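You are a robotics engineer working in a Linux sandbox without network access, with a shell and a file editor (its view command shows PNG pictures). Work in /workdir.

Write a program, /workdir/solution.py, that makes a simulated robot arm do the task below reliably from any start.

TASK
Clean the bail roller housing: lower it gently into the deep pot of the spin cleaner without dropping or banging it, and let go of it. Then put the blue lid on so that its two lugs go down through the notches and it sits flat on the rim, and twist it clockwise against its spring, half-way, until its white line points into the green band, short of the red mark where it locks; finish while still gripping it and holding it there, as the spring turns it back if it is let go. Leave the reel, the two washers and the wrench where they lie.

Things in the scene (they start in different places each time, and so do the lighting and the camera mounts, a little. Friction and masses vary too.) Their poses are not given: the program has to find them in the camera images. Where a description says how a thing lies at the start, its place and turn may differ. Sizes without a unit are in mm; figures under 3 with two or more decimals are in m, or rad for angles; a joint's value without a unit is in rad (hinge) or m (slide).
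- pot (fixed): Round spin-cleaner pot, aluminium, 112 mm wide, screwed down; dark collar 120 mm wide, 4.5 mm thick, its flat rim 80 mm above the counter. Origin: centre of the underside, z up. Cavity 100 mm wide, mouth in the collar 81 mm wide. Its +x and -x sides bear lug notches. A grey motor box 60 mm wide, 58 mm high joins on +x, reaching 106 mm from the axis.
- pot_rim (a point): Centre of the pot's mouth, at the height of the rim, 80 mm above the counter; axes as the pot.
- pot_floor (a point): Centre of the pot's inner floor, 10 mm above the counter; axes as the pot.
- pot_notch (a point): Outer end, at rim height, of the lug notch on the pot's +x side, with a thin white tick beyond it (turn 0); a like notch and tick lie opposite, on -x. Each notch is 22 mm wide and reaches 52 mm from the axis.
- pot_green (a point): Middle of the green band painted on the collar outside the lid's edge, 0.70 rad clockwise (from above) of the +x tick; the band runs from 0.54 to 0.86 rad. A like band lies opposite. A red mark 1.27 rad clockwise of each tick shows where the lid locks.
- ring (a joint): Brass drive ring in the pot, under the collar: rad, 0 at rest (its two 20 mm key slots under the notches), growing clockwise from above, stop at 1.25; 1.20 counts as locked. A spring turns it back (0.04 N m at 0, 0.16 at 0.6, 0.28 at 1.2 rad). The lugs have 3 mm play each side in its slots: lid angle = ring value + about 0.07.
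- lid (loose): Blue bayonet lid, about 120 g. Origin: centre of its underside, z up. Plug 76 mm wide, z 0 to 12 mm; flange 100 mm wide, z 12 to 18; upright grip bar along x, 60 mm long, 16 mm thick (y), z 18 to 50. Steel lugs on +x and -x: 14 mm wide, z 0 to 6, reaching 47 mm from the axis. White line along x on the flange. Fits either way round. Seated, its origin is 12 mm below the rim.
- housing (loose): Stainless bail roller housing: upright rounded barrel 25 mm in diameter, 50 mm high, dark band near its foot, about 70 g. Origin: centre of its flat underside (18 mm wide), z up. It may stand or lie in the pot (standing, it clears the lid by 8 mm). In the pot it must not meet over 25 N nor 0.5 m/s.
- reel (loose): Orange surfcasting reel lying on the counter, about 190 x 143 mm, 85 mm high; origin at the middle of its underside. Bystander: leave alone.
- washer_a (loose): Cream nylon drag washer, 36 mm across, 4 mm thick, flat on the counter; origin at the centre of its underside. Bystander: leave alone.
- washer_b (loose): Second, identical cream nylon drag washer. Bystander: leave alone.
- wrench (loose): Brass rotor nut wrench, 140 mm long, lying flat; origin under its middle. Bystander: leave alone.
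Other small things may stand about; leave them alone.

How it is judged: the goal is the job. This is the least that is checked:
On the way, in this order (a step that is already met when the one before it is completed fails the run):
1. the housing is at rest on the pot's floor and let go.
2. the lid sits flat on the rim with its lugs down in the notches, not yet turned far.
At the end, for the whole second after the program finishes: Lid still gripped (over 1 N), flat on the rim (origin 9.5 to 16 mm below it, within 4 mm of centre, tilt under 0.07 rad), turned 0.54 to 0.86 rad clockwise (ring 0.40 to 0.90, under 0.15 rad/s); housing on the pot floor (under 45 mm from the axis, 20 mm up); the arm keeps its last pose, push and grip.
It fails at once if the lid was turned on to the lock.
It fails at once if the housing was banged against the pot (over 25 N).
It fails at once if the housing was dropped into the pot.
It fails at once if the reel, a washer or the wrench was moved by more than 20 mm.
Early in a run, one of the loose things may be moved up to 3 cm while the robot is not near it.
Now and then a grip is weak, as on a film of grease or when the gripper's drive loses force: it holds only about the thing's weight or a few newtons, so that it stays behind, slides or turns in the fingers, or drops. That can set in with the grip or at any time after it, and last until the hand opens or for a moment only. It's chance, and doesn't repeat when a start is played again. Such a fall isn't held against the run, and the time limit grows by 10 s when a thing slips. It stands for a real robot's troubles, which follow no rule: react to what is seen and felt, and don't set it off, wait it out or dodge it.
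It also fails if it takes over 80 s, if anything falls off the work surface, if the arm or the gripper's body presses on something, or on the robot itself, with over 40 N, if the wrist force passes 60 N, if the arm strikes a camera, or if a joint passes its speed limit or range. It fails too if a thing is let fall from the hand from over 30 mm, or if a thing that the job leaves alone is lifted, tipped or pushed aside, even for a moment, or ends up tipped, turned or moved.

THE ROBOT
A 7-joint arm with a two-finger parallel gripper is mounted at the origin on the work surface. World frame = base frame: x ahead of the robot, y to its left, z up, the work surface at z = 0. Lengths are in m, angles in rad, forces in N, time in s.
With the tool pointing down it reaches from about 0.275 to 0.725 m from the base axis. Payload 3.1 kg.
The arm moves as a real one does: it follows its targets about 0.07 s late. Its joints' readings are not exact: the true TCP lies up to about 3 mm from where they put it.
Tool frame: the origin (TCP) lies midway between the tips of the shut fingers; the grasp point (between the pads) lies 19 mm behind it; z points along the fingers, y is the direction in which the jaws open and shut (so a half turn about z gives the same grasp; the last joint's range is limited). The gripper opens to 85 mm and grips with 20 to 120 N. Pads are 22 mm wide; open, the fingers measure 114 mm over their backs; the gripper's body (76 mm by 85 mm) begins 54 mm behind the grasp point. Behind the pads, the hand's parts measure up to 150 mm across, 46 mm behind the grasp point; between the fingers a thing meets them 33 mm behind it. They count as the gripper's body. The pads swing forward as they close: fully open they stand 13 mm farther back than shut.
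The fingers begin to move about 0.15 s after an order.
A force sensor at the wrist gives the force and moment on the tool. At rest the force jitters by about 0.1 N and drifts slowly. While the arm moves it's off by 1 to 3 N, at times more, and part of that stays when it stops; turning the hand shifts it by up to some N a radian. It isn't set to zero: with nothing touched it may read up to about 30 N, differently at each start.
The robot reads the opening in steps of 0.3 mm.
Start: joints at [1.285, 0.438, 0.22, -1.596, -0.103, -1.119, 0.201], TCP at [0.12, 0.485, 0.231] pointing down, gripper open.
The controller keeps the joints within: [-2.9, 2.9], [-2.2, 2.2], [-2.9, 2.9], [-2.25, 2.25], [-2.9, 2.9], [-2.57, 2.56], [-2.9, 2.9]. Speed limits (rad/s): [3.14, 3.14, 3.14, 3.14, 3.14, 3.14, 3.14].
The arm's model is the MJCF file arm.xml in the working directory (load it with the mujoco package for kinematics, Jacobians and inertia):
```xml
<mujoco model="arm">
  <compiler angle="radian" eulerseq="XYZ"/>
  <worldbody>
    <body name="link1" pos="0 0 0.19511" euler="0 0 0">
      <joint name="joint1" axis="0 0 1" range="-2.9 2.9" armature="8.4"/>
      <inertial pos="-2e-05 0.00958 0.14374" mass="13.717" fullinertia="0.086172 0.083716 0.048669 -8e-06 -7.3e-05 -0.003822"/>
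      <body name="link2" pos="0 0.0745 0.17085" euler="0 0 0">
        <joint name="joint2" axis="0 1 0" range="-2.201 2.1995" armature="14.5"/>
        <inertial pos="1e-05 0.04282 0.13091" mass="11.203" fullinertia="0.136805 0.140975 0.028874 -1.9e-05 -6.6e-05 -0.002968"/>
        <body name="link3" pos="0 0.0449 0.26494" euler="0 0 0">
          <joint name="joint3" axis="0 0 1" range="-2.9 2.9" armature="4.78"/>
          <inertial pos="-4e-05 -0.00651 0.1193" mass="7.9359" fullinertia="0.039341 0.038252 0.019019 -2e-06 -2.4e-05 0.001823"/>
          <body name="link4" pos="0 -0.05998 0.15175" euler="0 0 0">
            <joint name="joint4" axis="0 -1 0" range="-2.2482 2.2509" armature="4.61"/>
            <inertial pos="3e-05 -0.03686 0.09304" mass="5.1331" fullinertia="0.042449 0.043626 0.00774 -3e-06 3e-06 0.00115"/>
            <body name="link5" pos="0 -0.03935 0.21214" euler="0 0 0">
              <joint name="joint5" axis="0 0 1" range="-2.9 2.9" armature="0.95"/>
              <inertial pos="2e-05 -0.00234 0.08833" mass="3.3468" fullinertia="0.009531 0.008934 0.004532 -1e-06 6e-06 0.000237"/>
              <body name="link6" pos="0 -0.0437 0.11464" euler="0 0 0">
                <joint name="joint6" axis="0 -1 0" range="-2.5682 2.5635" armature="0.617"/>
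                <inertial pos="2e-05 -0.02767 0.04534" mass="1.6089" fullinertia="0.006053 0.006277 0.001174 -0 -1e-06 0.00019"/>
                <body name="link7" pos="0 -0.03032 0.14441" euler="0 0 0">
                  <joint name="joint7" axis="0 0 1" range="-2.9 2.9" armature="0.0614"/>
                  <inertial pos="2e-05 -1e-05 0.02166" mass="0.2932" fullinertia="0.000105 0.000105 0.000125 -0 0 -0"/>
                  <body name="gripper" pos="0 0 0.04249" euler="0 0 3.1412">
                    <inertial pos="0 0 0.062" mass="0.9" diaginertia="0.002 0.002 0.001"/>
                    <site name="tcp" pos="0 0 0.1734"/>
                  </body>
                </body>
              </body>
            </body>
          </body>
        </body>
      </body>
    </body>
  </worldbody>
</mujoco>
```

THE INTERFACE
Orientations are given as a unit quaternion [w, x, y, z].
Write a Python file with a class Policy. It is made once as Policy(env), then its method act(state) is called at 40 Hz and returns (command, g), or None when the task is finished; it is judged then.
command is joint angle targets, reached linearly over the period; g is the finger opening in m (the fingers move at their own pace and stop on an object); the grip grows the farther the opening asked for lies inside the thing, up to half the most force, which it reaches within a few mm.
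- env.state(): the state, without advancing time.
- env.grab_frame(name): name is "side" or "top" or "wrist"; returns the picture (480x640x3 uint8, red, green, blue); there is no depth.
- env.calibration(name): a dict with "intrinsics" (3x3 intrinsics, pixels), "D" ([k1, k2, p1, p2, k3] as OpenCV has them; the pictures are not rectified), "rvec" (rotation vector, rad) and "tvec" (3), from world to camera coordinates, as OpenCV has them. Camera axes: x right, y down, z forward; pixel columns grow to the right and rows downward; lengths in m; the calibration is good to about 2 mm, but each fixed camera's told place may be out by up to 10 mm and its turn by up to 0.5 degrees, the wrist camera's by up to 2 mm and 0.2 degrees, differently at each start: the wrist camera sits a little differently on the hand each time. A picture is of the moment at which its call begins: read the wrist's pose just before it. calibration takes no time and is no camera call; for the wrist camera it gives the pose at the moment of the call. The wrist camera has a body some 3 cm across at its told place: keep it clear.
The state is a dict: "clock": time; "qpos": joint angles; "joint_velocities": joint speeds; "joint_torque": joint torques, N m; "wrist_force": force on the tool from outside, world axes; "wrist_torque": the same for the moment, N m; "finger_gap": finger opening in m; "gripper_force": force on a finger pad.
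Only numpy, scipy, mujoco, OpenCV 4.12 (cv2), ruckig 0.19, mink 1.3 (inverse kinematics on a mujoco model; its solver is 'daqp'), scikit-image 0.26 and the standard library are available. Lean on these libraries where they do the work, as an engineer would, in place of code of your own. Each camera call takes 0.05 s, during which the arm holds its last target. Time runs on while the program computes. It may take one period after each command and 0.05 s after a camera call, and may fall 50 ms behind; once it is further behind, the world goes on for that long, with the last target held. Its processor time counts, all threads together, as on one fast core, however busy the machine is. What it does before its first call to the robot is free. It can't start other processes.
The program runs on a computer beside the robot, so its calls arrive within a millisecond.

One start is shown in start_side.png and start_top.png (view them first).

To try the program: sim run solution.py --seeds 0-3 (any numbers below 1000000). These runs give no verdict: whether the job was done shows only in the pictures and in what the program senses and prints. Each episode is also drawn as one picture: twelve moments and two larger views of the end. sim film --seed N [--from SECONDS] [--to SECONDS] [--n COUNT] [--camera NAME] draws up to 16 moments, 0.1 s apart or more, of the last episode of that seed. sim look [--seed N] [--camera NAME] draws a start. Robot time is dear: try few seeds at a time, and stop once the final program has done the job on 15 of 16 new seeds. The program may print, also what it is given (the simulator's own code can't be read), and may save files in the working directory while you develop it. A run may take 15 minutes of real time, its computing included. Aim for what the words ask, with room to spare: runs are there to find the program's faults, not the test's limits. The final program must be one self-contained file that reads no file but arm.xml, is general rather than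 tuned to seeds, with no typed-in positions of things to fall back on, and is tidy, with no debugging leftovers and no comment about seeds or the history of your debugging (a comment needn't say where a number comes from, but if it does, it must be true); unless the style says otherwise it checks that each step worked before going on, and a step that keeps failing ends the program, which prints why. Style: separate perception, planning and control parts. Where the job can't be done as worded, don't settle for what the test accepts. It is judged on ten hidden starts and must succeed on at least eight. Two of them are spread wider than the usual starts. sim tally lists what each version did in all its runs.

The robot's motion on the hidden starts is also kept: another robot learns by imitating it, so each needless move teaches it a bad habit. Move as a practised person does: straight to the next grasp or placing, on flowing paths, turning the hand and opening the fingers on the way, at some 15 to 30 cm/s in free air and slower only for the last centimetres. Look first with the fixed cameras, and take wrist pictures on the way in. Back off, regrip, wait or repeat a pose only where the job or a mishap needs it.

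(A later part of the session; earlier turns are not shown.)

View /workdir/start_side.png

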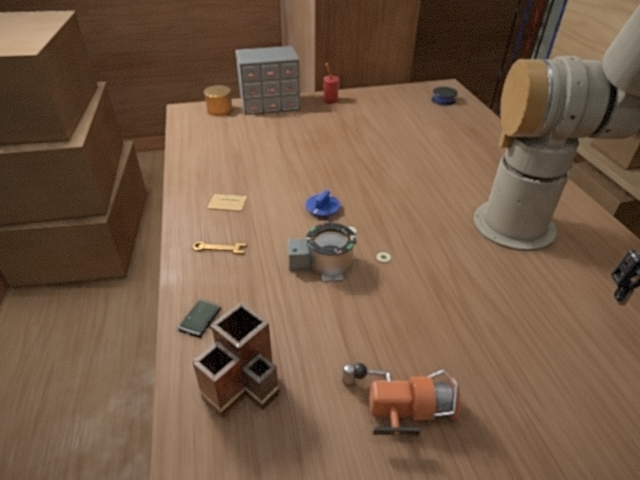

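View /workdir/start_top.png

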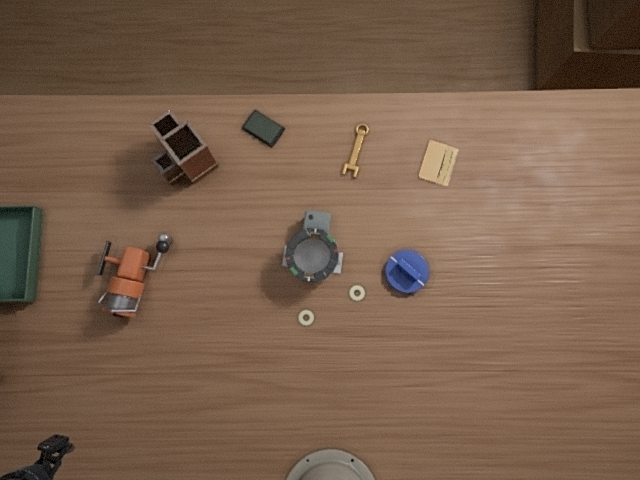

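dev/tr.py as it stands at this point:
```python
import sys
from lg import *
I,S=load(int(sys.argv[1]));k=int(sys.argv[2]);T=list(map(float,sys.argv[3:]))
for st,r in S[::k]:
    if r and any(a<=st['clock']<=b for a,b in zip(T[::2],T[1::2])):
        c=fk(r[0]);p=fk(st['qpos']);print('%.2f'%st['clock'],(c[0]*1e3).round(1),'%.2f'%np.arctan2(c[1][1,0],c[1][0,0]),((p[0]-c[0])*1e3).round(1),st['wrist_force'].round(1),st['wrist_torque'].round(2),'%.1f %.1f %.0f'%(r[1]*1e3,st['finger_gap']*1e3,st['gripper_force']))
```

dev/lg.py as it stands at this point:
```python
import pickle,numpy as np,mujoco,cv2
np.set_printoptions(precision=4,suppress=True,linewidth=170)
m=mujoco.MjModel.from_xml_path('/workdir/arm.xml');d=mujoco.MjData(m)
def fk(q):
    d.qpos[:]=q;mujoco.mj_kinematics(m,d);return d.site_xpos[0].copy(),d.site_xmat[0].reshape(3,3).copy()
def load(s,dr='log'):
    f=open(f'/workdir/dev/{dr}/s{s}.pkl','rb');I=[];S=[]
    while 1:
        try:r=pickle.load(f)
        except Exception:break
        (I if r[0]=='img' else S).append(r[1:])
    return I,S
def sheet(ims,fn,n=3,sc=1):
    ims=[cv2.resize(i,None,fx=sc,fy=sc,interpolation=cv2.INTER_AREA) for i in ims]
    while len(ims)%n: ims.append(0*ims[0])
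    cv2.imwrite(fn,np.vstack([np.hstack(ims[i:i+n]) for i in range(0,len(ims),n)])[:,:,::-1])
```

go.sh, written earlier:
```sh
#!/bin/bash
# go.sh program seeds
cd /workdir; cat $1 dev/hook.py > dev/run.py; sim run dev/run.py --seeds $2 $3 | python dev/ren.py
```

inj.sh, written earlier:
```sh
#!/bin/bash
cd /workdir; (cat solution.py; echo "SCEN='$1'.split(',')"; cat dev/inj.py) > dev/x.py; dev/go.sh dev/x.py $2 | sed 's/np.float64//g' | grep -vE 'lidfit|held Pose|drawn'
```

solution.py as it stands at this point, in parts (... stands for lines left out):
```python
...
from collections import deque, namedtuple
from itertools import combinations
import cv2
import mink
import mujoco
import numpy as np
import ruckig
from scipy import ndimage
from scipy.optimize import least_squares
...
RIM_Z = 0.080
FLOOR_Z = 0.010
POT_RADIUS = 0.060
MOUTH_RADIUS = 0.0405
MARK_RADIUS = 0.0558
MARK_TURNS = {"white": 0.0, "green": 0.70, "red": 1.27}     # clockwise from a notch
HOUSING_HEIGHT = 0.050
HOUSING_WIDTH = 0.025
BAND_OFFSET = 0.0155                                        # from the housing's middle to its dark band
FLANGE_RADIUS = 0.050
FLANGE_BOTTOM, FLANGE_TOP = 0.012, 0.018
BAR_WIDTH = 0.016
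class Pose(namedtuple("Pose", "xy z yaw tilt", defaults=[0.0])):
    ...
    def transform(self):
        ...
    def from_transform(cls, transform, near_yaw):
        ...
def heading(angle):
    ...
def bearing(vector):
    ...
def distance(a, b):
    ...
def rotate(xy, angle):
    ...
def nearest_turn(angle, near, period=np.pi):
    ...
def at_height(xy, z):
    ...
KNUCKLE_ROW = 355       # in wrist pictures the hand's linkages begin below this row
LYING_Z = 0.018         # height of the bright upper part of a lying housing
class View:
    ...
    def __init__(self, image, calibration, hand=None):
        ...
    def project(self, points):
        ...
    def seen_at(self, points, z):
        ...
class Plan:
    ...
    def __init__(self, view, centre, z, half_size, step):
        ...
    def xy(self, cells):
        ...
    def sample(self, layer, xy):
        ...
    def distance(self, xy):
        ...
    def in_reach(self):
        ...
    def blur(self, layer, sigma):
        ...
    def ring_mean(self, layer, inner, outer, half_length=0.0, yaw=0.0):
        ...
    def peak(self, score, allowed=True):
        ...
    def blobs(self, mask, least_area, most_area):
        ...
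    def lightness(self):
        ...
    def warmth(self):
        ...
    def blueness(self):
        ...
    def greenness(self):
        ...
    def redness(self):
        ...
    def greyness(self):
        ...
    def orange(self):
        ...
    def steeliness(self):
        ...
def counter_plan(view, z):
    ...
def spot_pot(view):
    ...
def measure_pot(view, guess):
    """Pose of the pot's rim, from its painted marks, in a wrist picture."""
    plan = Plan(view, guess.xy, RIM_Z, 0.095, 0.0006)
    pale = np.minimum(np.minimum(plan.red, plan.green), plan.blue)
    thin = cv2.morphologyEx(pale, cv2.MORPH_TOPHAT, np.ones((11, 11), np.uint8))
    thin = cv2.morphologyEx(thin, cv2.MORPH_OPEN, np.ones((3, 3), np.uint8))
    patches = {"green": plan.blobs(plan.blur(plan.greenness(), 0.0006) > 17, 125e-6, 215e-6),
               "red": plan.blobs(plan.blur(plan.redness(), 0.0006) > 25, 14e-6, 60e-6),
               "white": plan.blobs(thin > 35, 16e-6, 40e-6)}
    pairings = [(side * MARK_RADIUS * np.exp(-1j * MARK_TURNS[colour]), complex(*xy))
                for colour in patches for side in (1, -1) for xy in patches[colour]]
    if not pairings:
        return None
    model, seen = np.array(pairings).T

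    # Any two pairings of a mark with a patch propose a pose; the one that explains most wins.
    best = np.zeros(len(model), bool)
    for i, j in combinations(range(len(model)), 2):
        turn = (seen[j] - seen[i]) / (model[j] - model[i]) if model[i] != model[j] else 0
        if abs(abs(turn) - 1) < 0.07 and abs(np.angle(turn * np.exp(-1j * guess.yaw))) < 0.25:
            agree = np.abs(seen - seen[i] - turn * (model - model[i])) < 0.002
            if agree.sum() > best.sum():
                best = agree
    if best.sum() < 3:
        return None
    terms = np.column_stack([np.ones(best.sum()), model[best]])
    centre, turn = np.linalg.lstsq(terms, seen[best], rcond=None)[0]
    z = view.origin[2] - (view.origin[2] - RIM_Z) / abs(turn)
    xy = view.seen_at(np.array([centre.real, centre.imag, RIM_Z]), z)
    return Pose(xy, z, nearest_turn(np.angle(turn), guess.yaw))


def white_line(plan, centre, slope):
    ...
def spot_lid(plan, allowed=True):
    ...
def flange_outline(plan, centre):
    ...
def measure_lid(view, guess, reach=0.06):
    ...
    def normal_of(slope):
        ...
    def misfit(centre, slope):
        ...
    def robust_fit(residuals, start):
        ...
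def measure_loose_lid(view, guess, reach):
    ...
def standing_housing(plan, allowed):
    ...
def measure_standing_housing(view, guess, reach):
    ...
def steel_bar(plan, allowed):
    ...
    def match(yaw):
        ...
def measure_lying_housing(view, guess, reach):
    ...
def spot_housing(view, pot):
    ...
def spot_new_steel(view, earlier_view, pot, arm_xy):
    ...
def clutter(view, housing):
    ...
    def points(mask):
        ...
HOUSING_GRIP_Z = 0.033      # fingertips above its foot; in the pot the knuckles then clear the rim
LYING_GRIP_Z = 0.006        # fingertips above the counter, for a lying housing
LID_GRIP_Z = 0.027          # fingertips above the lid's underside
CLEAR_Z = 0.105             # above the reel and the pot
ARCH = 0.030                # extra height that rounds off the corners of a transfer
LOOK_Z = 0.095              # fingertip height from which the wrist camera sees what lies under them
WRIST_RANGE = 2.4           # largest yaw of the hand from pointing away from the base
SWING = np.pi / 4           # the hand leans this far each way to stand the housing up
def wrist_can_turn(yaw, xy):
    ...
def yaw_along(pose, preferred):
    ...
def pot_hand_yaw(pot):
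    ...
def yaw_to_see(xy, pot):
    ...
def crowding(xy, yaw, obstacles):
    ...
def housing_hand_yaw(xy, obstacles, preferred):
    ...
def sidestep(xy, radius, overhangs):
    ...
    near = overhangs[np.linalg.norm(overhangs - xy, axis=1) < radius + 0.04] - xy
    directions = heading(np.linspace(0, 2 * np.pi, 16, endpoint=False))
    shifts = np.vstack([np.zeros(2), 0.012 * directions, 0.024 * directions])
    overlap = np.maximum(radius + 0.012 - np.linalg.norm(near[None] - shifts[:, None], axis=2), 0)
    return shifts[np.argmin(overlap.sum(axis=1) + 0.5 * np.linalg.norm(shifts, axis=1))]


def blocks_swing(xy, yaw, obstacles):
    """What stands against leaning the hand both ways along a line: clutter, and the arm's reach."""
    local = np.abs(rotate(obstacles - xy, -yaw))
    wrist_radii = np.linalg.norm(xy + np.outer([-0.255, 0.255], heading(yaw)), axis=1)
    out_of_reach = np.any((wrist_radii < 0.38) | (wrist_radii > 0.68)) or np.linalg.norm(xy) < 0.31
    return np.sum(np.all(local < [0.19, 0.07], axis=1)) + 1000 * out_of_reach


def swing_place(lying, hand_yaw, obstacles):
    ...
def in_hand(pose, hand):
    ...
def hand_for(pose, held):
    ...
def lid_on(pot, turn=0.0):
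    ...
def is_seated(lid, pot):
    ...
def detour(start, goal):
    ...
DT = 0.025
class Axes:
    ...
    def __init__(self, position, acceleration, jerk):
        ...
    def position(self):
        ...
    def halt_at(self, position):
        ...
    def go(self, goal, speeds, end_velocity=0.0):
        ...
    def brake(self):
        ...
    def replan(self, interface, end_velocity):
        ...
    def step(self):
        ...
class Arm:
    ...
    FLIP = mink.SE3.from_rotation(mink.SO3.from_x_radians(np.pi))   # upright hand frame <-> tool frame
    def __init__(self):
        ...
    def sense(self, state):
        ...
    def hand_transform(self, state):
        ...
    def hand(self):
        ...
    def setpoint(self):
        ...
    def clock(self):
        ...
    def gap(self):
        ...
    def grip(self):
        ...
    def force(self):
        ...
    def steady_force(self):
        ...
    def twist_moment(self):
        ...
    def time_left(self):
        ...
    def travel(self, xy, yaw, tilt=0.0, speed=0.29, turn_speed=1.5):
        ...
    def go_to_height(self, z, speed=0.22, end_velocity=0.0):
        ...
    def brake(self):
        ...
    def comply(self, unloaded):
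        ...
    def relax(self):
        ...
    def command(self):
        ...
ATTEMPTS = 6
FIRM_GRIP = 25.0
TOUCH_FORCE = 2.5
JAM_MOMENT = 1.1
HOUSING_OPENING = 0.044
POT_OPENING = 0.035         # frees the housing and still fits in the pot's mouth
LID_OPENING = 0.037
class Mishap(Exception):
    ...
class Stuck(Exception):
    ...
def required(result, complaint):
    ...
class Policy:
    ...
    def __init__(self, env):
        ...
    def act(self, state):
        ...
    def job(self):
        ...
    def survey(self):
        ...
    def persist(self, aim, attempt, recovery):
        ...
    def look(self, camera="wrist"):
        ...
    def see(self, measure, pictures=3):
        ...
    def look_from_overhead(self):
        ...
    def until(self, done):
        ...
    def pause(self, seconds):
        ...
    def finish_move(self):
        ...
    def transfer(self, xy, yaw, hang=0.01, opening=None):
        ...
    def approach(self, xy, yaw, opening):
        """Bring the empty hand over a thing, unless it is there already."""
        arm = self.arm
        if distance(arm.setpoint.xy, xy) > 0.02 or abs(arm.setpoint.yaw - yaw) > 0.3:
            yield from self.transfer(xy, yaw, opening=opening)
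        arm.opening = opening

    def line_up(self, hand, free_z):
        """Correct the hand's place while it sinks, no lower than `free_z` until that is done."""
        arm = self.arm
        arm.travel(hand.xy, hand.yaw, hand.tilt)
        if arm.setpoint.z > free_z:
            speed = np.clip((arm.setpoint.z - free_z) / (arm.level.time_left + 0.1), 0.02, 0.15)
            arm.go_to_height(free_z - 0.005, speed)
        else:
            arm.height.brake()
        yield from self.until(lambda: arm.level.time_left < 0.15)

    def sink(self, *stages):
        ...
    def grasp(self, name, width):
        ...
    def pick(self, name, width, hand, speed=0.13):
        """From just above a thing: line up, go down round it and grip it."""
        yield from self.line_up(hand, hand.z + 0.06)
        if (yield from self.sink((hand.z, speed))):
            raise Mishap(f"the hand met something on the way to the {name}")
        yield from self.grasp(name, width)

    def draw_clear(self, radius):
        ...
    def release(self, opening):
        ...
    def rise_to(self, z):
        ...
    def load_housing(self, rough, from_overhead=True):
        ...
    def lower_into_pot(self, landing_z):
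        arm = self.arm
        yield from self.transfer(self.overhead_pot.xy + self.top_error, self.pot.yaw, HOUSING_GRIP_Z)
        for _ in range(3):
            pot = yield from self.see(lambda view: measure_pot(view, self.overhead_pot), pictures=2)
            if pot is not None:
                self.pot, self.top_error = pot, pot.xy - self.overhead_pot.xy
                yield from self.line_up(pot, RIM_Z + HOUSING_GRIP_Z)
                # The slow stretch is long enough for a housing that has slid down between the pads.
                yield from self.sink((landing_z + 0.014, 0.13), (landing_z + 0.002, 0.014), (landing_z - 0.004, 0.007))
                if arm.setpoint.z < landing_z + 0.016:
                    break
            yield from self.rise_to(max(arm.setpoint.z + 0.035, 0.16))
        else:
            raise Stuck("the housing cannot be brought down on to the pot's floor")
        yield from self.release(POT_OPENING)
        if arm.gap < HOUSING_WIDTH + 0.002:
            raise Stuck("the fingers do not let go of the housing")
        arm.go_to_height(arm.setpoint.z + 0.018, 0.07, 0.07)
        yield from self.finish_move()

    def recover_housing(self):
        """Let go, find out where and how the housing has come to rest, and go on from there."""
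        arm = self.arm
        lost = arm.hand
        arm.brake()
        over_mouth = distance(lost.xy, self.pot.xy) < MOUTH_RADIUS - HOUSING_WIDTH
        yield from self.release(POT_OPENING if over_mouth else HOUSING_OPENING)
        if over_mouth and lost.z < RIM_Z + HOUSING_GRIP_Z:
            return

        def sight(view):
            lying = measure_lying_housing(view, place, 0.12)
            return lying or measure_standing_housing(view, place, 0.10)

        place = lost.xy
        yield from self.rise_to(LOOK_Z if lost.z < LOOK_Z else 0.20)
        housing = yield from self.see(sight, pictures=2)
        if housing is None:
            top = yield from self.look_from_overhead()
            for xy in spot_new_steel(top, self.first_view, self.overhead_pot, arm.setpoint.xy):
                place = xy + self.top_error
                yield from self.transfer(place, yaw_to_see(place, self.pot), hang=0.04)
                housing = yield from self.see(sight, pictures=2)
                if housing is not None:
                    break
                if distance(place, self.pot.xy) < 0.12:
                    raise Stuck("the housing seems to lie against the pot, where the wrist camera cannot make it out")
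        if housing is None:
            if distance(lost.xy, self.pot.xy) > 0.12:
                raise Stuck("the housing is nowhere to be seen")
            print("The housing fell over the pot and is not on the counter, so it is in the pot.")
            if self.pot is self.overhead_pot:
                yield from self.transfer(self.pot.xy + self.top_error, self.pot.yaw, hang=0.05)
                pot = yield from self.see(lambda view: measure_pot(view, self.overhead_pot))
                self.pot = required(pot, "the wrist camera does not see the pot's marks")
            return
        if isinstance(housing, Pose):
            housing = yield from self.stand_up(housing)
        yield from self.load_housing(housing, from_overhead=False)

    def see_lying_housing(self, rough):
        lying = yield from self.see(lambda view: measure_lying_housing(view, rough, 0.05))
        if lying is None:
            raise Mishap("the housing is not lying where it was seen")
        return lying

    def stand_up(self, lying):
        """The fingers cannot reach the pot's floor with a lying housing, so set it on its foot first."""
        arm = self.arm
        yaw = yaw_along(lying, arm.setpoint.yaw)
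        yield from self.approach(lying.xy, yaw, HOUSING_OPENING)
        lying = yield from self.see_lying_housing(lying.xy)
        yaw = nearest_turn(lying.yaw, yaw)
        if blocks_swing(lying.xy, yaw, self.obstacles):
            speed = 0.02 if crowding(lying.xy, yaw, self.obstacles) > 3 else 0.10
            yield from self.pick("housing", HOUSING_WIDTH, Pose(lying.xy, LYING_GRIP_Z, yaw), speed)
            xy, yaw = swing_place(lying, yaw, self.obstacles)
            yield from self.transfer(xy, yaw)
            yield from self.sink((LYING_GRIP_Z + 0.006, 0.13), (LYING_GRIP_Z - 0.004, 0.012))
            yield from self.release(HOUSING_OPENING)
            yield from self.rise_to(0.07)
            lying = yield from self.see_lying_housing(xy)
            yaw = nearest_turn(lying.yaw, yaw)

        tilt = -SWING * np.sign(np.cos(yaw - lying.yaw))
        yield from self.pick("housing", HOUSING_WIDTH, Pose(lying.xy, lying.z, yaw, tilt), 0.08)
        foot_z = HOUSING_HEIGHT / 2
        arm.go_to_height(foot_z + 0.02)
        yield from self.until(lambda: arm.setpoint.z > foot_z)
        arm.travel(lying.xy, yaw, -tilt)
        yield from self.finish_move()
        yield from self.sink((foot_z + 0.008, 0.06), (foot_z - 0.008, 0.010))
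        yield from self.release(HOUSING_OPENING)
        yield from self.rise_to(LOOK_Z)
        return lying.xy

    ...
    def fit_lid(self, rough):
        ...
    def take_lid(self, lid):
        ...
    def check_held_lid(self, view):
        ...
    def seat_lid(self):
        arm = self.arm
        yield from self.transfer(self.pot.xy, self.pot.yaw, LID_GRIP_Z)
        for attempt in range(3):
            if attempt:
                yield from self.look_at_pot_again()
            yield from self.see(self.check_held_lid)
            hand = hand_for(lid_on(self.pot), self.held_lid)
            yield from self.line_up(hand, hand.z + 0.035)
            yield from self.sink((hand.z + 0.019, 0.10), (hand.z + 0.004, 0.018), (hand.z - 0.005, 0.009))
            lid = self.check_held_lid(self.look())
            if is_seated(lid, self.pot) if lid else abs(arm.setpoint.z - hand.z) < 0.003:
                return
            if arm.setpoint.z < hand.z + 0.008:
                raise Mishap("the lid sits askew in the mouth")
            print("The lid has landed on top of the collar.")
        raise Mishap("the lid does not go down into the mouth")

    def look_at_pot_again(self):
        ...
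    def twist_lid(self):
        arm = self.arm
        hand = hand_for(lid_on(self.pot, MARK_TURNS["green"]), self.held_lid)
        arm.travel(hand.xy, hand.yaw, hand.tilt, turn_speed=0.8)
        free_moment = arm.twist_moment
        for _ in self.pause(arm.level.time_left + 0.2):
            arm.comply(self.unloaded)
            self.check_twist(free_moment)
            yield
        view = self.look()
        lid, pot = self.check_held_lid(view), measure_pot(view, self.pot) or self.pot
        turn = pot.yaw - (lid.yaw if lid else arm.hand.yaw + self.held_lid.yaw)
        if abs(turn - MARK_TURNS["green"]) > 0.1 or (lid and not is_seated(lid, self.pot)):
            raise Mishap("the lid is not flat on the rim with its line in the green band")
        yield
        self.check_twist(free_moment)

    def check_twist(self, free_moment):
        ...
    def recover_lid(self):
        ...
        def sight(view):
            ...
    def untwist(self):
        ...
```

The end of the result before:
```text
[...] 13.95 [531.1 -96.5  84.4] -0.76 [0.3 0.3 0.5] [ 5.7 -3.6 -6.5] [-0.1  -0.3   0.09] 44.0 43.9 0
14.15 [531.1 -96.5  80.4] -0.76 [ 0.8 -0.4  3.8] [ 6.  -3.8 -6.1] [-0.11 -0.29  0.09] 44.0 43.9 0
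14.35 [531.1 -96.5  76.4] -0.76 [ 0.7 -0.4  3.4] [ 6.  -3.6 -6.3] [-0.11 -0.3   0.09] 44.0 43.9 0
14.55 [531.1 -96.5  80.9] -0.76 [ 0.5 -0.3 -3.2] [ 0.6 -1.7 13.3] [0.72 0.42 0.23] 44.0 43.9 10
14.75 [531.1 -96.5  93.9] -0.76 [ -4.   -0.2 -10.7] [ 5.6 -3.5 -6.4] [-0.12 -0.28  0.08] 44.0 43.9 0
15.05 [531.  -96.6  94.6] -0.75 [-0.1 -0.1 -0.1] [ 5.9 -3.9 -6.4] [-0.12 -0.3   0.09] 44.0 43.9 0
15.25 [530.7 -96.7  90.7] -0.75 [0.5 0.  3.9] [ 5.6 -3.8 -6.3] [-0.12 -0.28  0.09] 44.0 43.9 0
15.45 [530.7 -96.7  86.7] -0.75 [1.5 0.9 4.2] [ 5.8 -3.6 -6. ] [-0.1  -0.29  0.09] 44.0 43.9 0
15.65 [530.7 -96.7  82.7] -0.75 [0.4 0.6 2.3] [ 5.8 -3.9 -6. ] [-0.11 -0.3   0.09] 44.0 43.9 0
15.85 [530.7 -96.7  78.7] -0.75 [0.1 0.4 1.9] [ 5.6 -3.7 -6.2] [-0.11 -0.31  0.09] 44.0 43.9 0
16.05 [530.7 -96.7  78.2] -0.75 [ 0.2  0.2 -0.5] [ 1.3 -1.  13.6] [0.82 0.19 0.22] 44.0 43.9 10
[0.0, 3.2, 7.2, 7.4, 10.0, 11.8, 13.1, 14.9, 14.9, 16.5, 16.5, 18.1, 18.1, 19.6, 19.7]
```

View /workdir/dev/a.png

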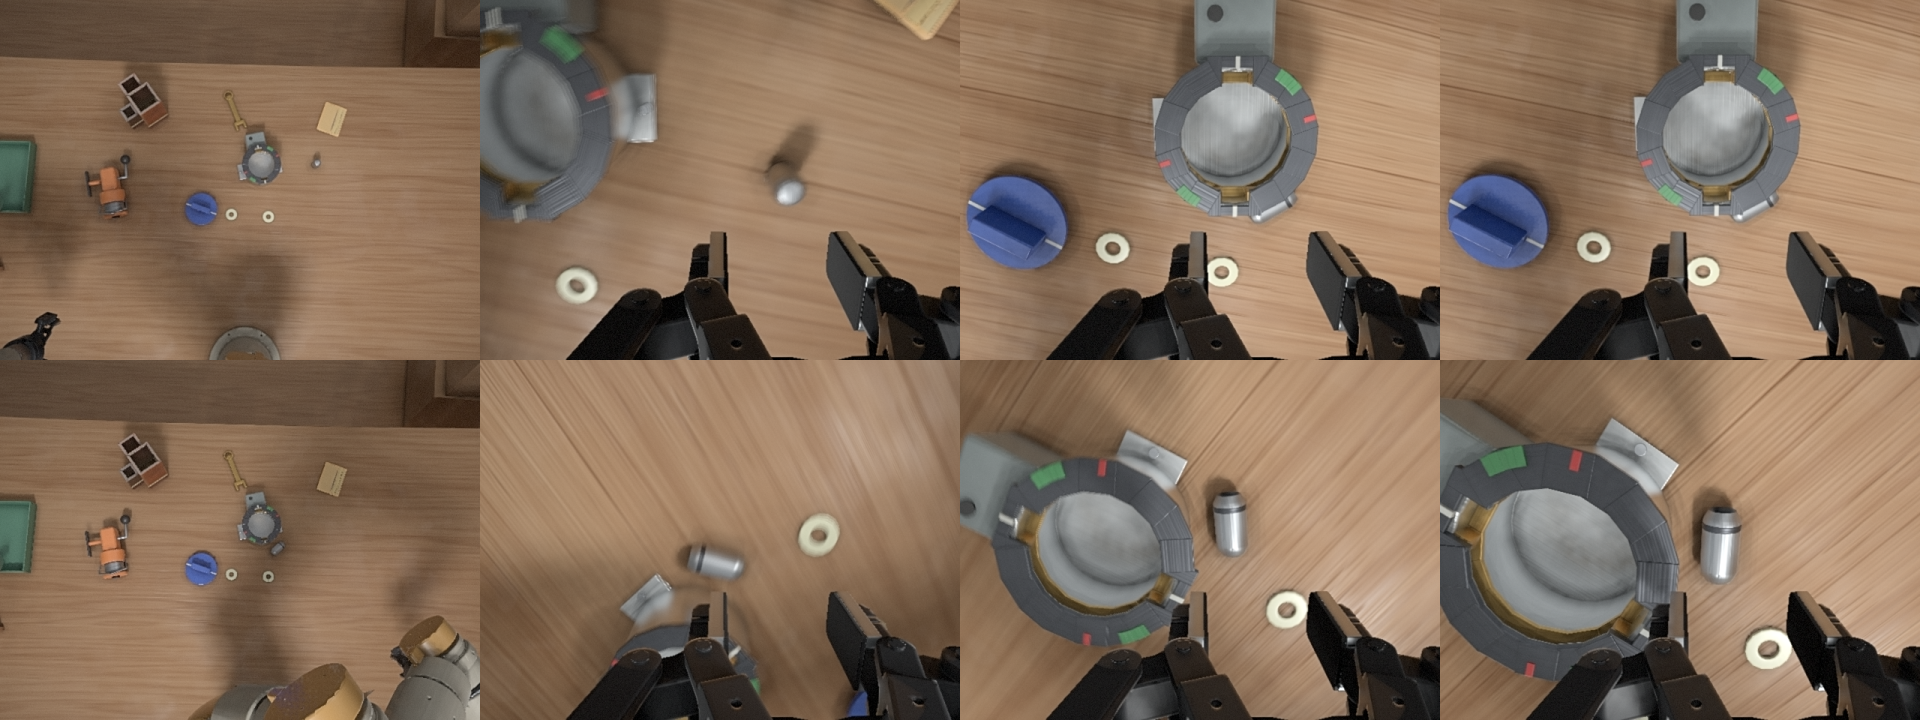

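```bash
cd /workdir; python - <<'E'
s=open('solution.py').read()
def rep(a,b):
    global s
    assert s.count(a)==1,a
    s=s.replace(a,b)
rep('''def blocks_swing(''','''def lying_grip(lying, yaw, pot):
    """Hand pose and width for a lying housing: across it, or end to end where it lies alongside the pot."""
    away = bearing(lying.xy - pot.xy)
    if distance(lying.xy, pot.xy) > POT_RADIUS + 0.06 or abs(np.sin(lying.yaw - away)) < 0.55:
        return Pose(lying.xy, LYING_GRIP_Z, yaw), HOUSING_WIDTH
    yaw = yaw_along(lying._replace(yaw=lying.yaw + np.pi / 2), away)
    return Pose(lying.xy, LYING_GRIP_Z, yaw, 0.3 * np.sign(np.cos(yaw - away))), HOUSING_HEIGHT


def blocks_swing(''')
a=s.index("        if blocks_swing(lying.xy, yaw, self.obstacles):");b=s.index("        tilt = -SWING")
s=s[:a]+'''        if blocks_swing(lying.xy, yaw, self.obstacles):
            lying = yield from self.move_into_the_open(lying, yaw)
            yaw = yaw_along(lying, arm.setpoint.yaw)
'''+s[b:]
rep('''    def stand_up(''','''    def move_into_the_open(self, lying, yaw):
        """Lay the housing down where there is room to swing the hand; its new pose."""
        arm = self.arm
        hand, width = lying_grip(lying, yaw, self.pot)
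        opening = arm.opening = width + HOUSING_OPENING - HOUSING_WIDTH
        crowded = crowding(hand.xy, hand.yaw, self.obstacles) > 3
        arm.go_to_height(CLEAR_Z)
        arm.travel(hand.xy, hand.yaw, hand.tilt)
        yield from self.until(lambda: arm.level.time_left < 0.15)
        yield from self.pick("housing", width, hand, 0.025 if crowded else 0.10)
        xy, new_yaw = swing_place(lying, yaw, self.obstacles)
        yield from self.transfer(xy, yaw_along(Pose(xy, 0.0, new_yaw + hand.yaw - yaw), hand.yaw))
        yield from self.sink((LYING_GRIP_Z + 0.006, 0.13), (LYING_GRIP_Z - 0.004, 0.012))
        yield from self.release(opening)
        yield from self.rise_to(0.08)
        arm.opening = HOUSING_OPENING
        return (yield from self.see_lying_housing(xy))

    def stand_up(''')
rep('''        yield from self.line_up(hand, hand.z + 0.06)
''','''        yield from self.line_up(hand, hand.z + 0.06, speed)
''')
rep("def line_up(self, hand, free_z):","def line_up(self, hand, free_z, top_speed=0.13):")
rep("(arm.level.time_left + 0.1), 0.02, 0.15)","(arm.level.time_left + 0.1), 0.02, top_speed)")
open('solution.py','w').write(s)
E
dev/inj.sh Hmid,Ltwist 26,28
```

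```text
seed 26: ran (64.5 s)
  peaks (forces smoothed over 0.04 s; joint_speed as a share of its limit): {'wrist_N': 15.01, 'joint_speed': 0.76}
  printed:
    INJECT Hmid 5.65
    Mishap at 6.2 s: the load slipped out of the fingers.
    Mishap at 19.4 s: the load slipped out of the fingers.
    The lid has landed on top of the collar.
    INJECT Ltwist 59.125
    Mishap at 59.3 s: the grip on the lid gave way.
    Done: the housing is in the pot and the lid is held in the green band.
seed 28: ran (41.43 s)
  peaks (forces smoothed over 0.04 s; joint_speed as a share of its limit): {'wrist_N': 13.2, 'joint_speed': 0.56}
  printed:
    INJECT Hmid 4.475
    Mishap at 5.0 s: the load slipped out of the fingers.
    INJECT Ltwist 36.075
    Mishap at 36.2 s: the grip on the lid gave way.
    Done: the housing is in the pot and the lid is held in the green band.
2 run
```

```bash
cd /workdir/dev; python tr.py 26 5 17.5 20 ; python tr.py 26 8 52.5 59.2; python -c "
from lg import *
I,_=load(26);print([round(i[3]['clock'],1) for i in I])
sheet([i[1] for i in I[6:]],'a.png',5,.6)"
```

View /workdir/dev/a.png

```text
17.60 [531.1 -96.5  31.6] -2.33 [-0.1 -0.3  2.1] [ 6.1 -2.9 -6.3] [-0.46  0.26 -0.26] 69.0 68.9 0
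17.73 [531.1 -96.5  28.5] -2.33 [-0.1 -0.2  2.1] [ 6.1 -3.  -6.3] [-0.45  0.25 -0.28] 69.0 68.9 0
17.85 [531.1 -96.5  25.4] -2.33 [-0.1 -0.2  2.2] [ 6.2 -2.6 -6.4] [-0.45  0.25 -0.27] 69.0 68.9 0
17.98 [531.1 -96.5  22.2] -2.33 [-0.1 -0.2  2.1] [ 5.9 -2.5 -6.4] [-0.46  0.26 -0.28] 69.0 68.9 0
18.10 [531.1 -96.5  19.1] -2.33 [-0.1 -0.2  2.1] [ 6.3 -2.7 -6.1] [-0.45  0.26 -0.28] 69.0 68.9 0
18.23 [531.1 -96.5  16. ] -2.33 [-0.2 -0.1  2.1] [ 5.9 -2.8 -6.2] [-0.45  0.25 -0.27] 69.0 68.9 0
18.35 [531.1 -96.5  12.9] -2.33 [-0.4 -0.1  2. ] [ 6.2 -2.6 -6.3] [-0.45  0.25 -0.27] 69.0 68.9 0
18.48 [531.1 -96.5   9.7] -2.33 [-0.6  0.   2. ] [ 6.1 -2.8 -6.3] [-0.46  0.26 -0.28] 69.0 68.9 0
18.60 [531.1 -96.5   6.7] -2.33 [-0.8  0.1  1.8] [ 6.  -2.8 -6.5] [-0.46  0.25 -0.28] 69.0 68.9 0
18.73 [531.1 -96.5   6. ] -2.33 [-1.3  0.3 -0.5] [ 6.1 -2.5 -6.7] [-0.46  0.25 -0.28] 38.0 68.9 0
18.85 [531.1 -96.5   6. ] -2.33 [-1.1  0.3 -0.7] [ 6.5 -2.7 -5.9] [-0.45  0.23 -0.28] 38.0 68.9 0
18.98 [531.1 -96.5   6. ] -2.33 [-1.3  0.3 -0.7] [ 6.2 -2.6 -6.1] [-0.45  0.25 -0.28] 38.0 56.0 0
19.10 [531.1 -96.5   6.1] -2.33 [-0.4 -0.3 -0.4] [ 3.5 -5.5 17.9] [ 0.08 -0.09 -0.26] 38.0 47.0 64
19.23 [531.1 -96.5  11.3] -2.33 [-0.3 -0.2 -5.6] [ 6.9 -3.7  0.6] [-0.31 -0.16 -0.35] 38.0 47.0 63
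19.35 [531.1 -96.5  28.4] -2.33 [ -2.    1.1 -18.6] [ 5.7 -2.4 -9.2] [-0.48  0.34 -0.26] 38.0 49.1 6
19.48 [531.1 -96.5  54.6] -2.33 [ -0.8   1.  -22.4] [ 5.5 -2.6 -7.8] [-0.48  0.25 -0.27] 44.0 38.8 0
19.60 [531.1 -96.5  79.2] -2.33 [ -1.3   0.9 -18.9] [ 6.1 -3.  -5.9] [-0.45  0.29 -0.27] 44.0 38.0 0
19.73 [531.1 -96.5  93. ] -2.33 [ 0.3  0.4 -8.6] [ 6.1 -2.8 -5.6] [-0.44  0.23 -0.27] 44.0 43.9 0
19.85 [531.1 -96.5  95.5] -2.33 [-0.1 -2.3 -0.4] [ 6.5 -3.5 -5.1] [-0.45  0.24 -0.27] 44.0 43.9 0
19.98 [531.1 -96.5  95. ] -2.33 [-1.3 -3.9  0.5] [ 6.  -2.7 -6.9] [-0.43  0.27 -0.27] 44.0 43.9 0
52.65 [458.2 143.8  81.7] 1.25 [ -3.8  -3.2 -23.7] [ 6.6 -3.1 -7.7] [ 0.22 -0.04  0.23] 4.0 14.6 59
52.85 [458.8 143.1 125.6] 1.24 [ -3.   -2.2 -22.1] [ 6.8 -3.6 -6.2] [ 0.22 -0.02  0.24] 4.0 14.6 59
53.05 [474.5 127.1 157.2] 1.15 [-13.5  12.4 -11.9] [ 5.1 -1.9 -6.2] [0.36 0.07 0.24] 4.0 14.6 59
53.25 [504.5  86.5 162. ] 0.92 [-14.6  23.7   2.7] [ 7.4 -3.  -5.5] [ 0.25 -0.15  0.27] 4.0 14.6 59
53.45 [535.   40.2 162. ] 0.66 [-16.9  24.2   0.5] [ 5.7 -2.9 -7.6] [ 0.2  -0.12  0.28] 4.0 14.6 59
53.65 [565.6  -5.2 161. ] 0.41 [-16.4  23.6   1.4] [ 6.5 -3.7 -7.3] [ 0.16 -0.19  0.29] 4.0 14.6 59
53.90 [591.  -34.2 147.4] 0.24 [-5.8  6.2  3.5] [ 9.8 -6.5 -7.5] [-0.06 -0.6   0.28] 4.0 14.6 59
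54.10 [597.6 -39.  141.5] 0.21 [-3.1  1.9 -0.1] [ 6.5 -5.1 -8.4] [-0.02 -0.32  0.26] 4.0 14.6 59
54.30 [598.4 -38.7 130.6] 0.22 [-1.2  0.3  9.1] [ 5.1 -4.5 -6.4] [ 0.06 -0.13  0.29] 4.0 14.6 59
54.50 [598.4 -38.7 116.1] 0.22 [-0.1  0.7  4.6] [ 5.1 -3.4 -8.2] [ 0.12 -0.22  0.28] 4.0 14.6 59
54.70 [598.4 -38.7 112.4] 0.22 [ 0.1 -0.2  1.7] [ 6.4 -3.7 -7.2] [ 0.11 -0.27  0.27] 4.0 14.6 59
54.90 [598.4 -38.7 108.8] 0.22 [ 0.2 -0.2  2. ] [ 6.3 -3.8 -7.6] [ 0.13 -0.26  0.28] 4.0 14.6 59
55.15 [598.4 -38.7 109.3] 0.22 [ 0.7 -0.7 -1.3] [ 5.6 -4.1  1.8] [ 0.31 -0.33  0.32] 4.0 14.6 60
55.35 [598.3 -38.7 126.5] 0.22 [ -3.6  -0.9 -16.9] [ 4.5 -4.1 -9.5] [ 0.11 -0.09  0.28] 4.0 14.6 59
55.55 [588.5 -40.9 138.2] 0.22 [ 9.   1.2 -2.7] [ 5.7 -3.9 -6.1] [ 0.15 -0.2   0.28] 4.0 14.6 59
55.75 [565.  -46.1 138.3] 0.22 [11.2  1.9  1. ] [ 6.4 -4.  -7.7] [ 0.14 -0.24  0.29] 4.0 14.6 59
55.95 [554.6 -48.4 138.3] 0.22 [ 1.5 -0.7  1.8] [ 5.  -4.1 -7.2] [ 0.1  -0.17  0.27] 4.0 14.6 59
56.25 [555.8 -48.2 137. ] 0.22 [-0.5 -0.7  2.6] [ 6.  -3.6 -7.5] [ 0.13 -0.23  0.28] 4.0 14.6 59
56.45 [572.8 -45.2 133. ] 0.22 [-10.6  -3.4   2.9] [ 5.5 -3.7 -7.9] [ 0.11 -0.24  0.28] 4.0 14.6 59
56.65 [593.7 -41.6 129. ] 0.22 [-7.4 -3.2  1.7] [ 7.3 -3.6 -7.3] [ 0.11 -0.31  0.28] 4.0 14.6 59
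56.85 [597.3 -41.  121.4] 0.22 [ 0.4 -1.5  4.2] [ 7.3 -3.5 -7.1] [ 0.11 -0.35  0.28] 4.0 14.6 59
57.05 [597.3 -41.  115.3] 0.22 [ 0.5 -0.4  2.4] [ 6.2 -4.  -7.8] [ 0.12 -0.25  0.28] 4.0 14.6 59
57.25 [597.3 -41.  111.7] 0.22 [0.5 0.2 2.2] [ 6.2 -3.8 -7.3] [ 0.12 -0.26  0.28] 4.0 14.6 59
57.45 [597.3 -41.  108.1] 0.22 [0.1 0.4 1.7] [ 6.4 -3.6 -7.5] [ 0.12 -0.27  0.28] 4.0 14.6 59
57.65 [597.3 -41.  104.5] 0.22 [0.1 0.5 1.6] [ 6.1 -3.8 -7.4] [ 0.12 -0.26  0.29] 4.0 14.6 59
57.85 [597.3 -41.  101.2] 0.22 [0.1 0.5 1.2] [ 6.1 -4.  -7.2] [ 0.11 -0.25  0.28] 4.0 14.6 59
58.05 [597.3 -41.   99.4] 0.22 [0.1 0.6 0.7] [ 6.2 -3.9 -7.2] [ 0.12 -0.25  0.28] 4.0 14.6 59
58.25 [597.3 -41.   97.6] 0.22 [0.1 0.6 0.8] [ 6.  -3.4 -7.1] [ 0.12 -0.25  0.27] 4.0 14.6 59
58.45 [597.3 -41.   96.6] 0.22 [ 0.1  0.6 -0. ] [ 4.7 -2.3  2.7] [ 0.35 -0.08  0.27] 4.0 14.6 60
58.70 [597.1 -41.3  96.6] 0.17 [ 0.7  0.5 -0. ] [ 6.4 -3.3 -1.3] [ 0.18 -0.28  0.34] 4.0 14.6 60
58.90 [597.  -41.6  96.6] 0.02 [ 0.7  0.4 -0. ] [ 6.8 -5.  -2.1] [-0.07 -0.36  0.39] 4.0 14.6 59
59.10 [596.9 -41.9  96.6] -0.14 [ 0.7  0.7 -0. ] [ 6.6 -5.1 -0.6] [-0.22 -0.4   0.41] 4.0 14.6 60
[0.0, 3.2, 7.2, 7.4, 10.0, 11.8, 13.1, 20.6, 22.0, 32.8, 43.1, 46.4, 50.8, 53.8, 55.0, 56.0, 56.1, 58.5, 60.8, 63.1]
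```

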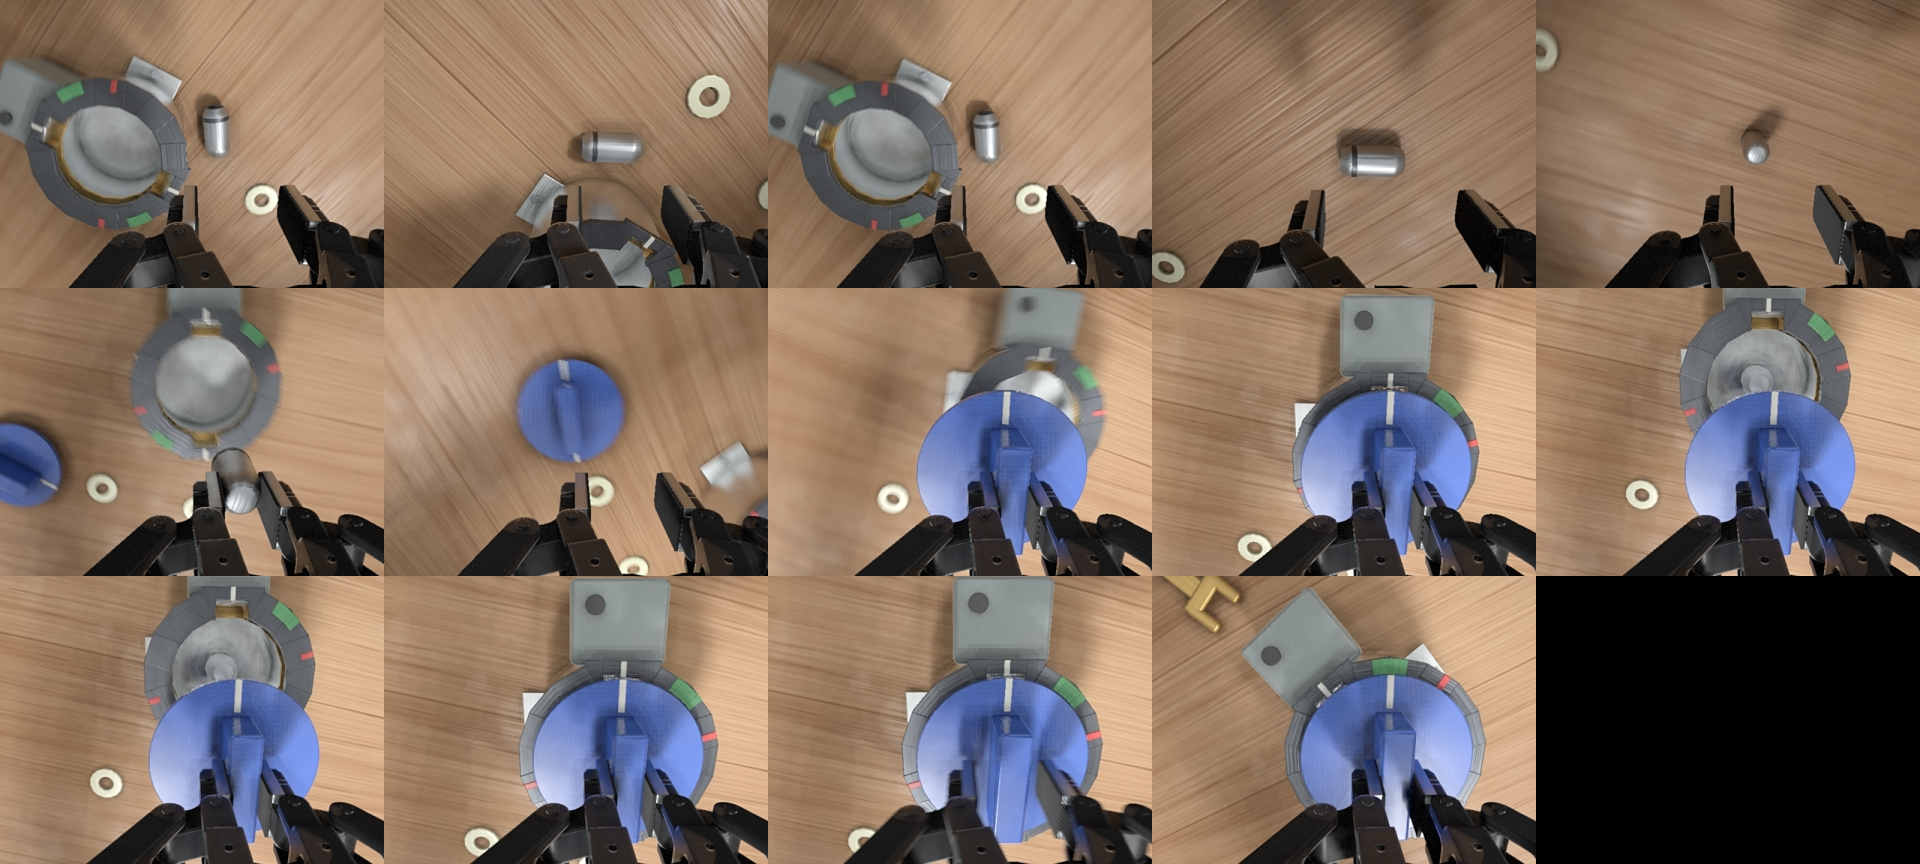

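```bash
cd /workdir; python - <<'E'
s=open('solution.py').read()
def rep(a,b):
    global s
    assert s.count(a)==1,a
    s=s.replace(a,b)
rep('''        arm.go_to_height(arm.setpoint.z + 0.018, 0.07, 0.07)
        yield from self.finish_move()
''','''        yield from self.leave_pot()

    def leave_pot(self):
        """Ease the fingers up past the housing, and measure the pot from close by, with little motion blur."""
        arm = self.arm
        arm.go_to_height(max(0.070, arm.setpoint.z + 0.01), 0.07, 0.07)
        yield from self.finish_move()
        pot = measure_pot(self.look(), self.pot)
        print('POT', pot and ((pot.xy - self.pot.xy) * 1e3).round(1), pot and (round(pot.z, 4), round(self.pot.z, 4), round(pot.yaw - self.pot.yaw, 3)))  # DBG
        if pot is not None and distance(pot.xy, self.pot.xy) < 0.006:
            self.pot = pot
''')
rep('''        if over_mouth and lost.z < RIM_Z + HOUSING_GRIP_Z:
            return
''','''        if over_mouth and lost.z < RIM_Z + HOUSING_GRIP_Z:
            yield from self.leave_pot()
            return
''')
rep('''                for colour in patches for side in (1, -1) for xy in patches[colour]]
''','''                for colour in patches for side in (1, -1) for xy in patches[colour]
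                if plan.sample(plan.picture_row, xy[None])[0] < KNUCKLE_ROW]
''')
rep('''            lid = self.check_held_lid(self.look())
''','''            lid = self.check_held_lid(self.look())
            print('lid down', round(arm.setpoint.z - hand.z, 4), lid and round(lid.z - self.pot.z, 4))  # DBG
''')
rep('''        if abs(turn - MARK''','''        print('end', round(turn, 3), lid and ((lid.xy - pot.xy) * 1e3).round(1), ((self.pot.xy - pot.xy) * 1e3).round(1), lid and round(lid.z - self.pot.z, 4))  # DBG
        if abs(turn - MARK''')
open('dev/dbg.py','w').write(s)
open('solution.py','w').write(''.join(l for l in s.splitlines(True) if '# DBG' not in l))
E
dev/go.sh dev/dbg.py 26,25,30,44 | sed 's/np.float64//g' | grep -vE 'drawn|printed'; cd dev; python -c "
from lg import *
sheet([load(s)[0][k][1] for k in (2,3) for s in (26,25,30,44)],'a.png',4,.75)"
```

View /workdir/dev/a.png

```text
seed 26: ran (19.62 s)
  peaks (forces smoothed over 0.04 s; joint_speed as a share of its limit): {'wrist_N': 14.7, 'joint_speed': 0.3}
    POT [ 0.2 -2.5] ((0.0809), (0.0778), (-0.0))
    lid down -0.002 -0.0121
    end 0.696 [ 0.4 -0.8] [-0.8 -1.3] -0.0122
    Done: the housing is in the pot and the lid is held in the green band.
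seed 25: ran (17.55 s)
  peaks (forces smoothed over 0.04 s; joint_speed as a share of its limit): {'wrist_N': 14.34, 'joint_speed': 0.33}
    POT [-0.3 -0.2] ((0.0797), (0.0789), (0.001))
    lid down -0.0006 -0.0117
    end 0.704 [-0.2 -1.2] [-1.5 -0.3] -0.0116
    Done: the housing is in the pot and the lid is held in the green band.
seed 30: ran (19.9 s)
  peaks (forces smoothed over 0.04 s; joint_speed as a share of its limit): {'wrist_N': 11.27, 'joint_speed': 0.4}
    POT [-1.3 -1.9] ((0.0795), (0.0762), (-0.002))
    lid down -0.0018 -0.0126
    end 0.7 [ 1.1 -0.2] [-0.3 -1. ] -0.0122
    Done: the housing is in the pot and the lid is held in the green band.
seed 44: ran (21.85 s)
  peaks (forces smoothed over 0.04 s; joint_speed as a share of its limit): {'wrist_N': 15.51, 'joint_speed': 0.27}
    Mishap at 3.5 s: the fingers did not close on the housing.
    POT [0.2 2.1] ((0.0819), (0.0792), (-0.001))
    lid down -0.0011 -0.0125
    end 0.692 [0.4 0.2] [-0.7 -0.5] -0.0124
    Done: the housing is in the pot and the lid is held in the green band.
4 run
```

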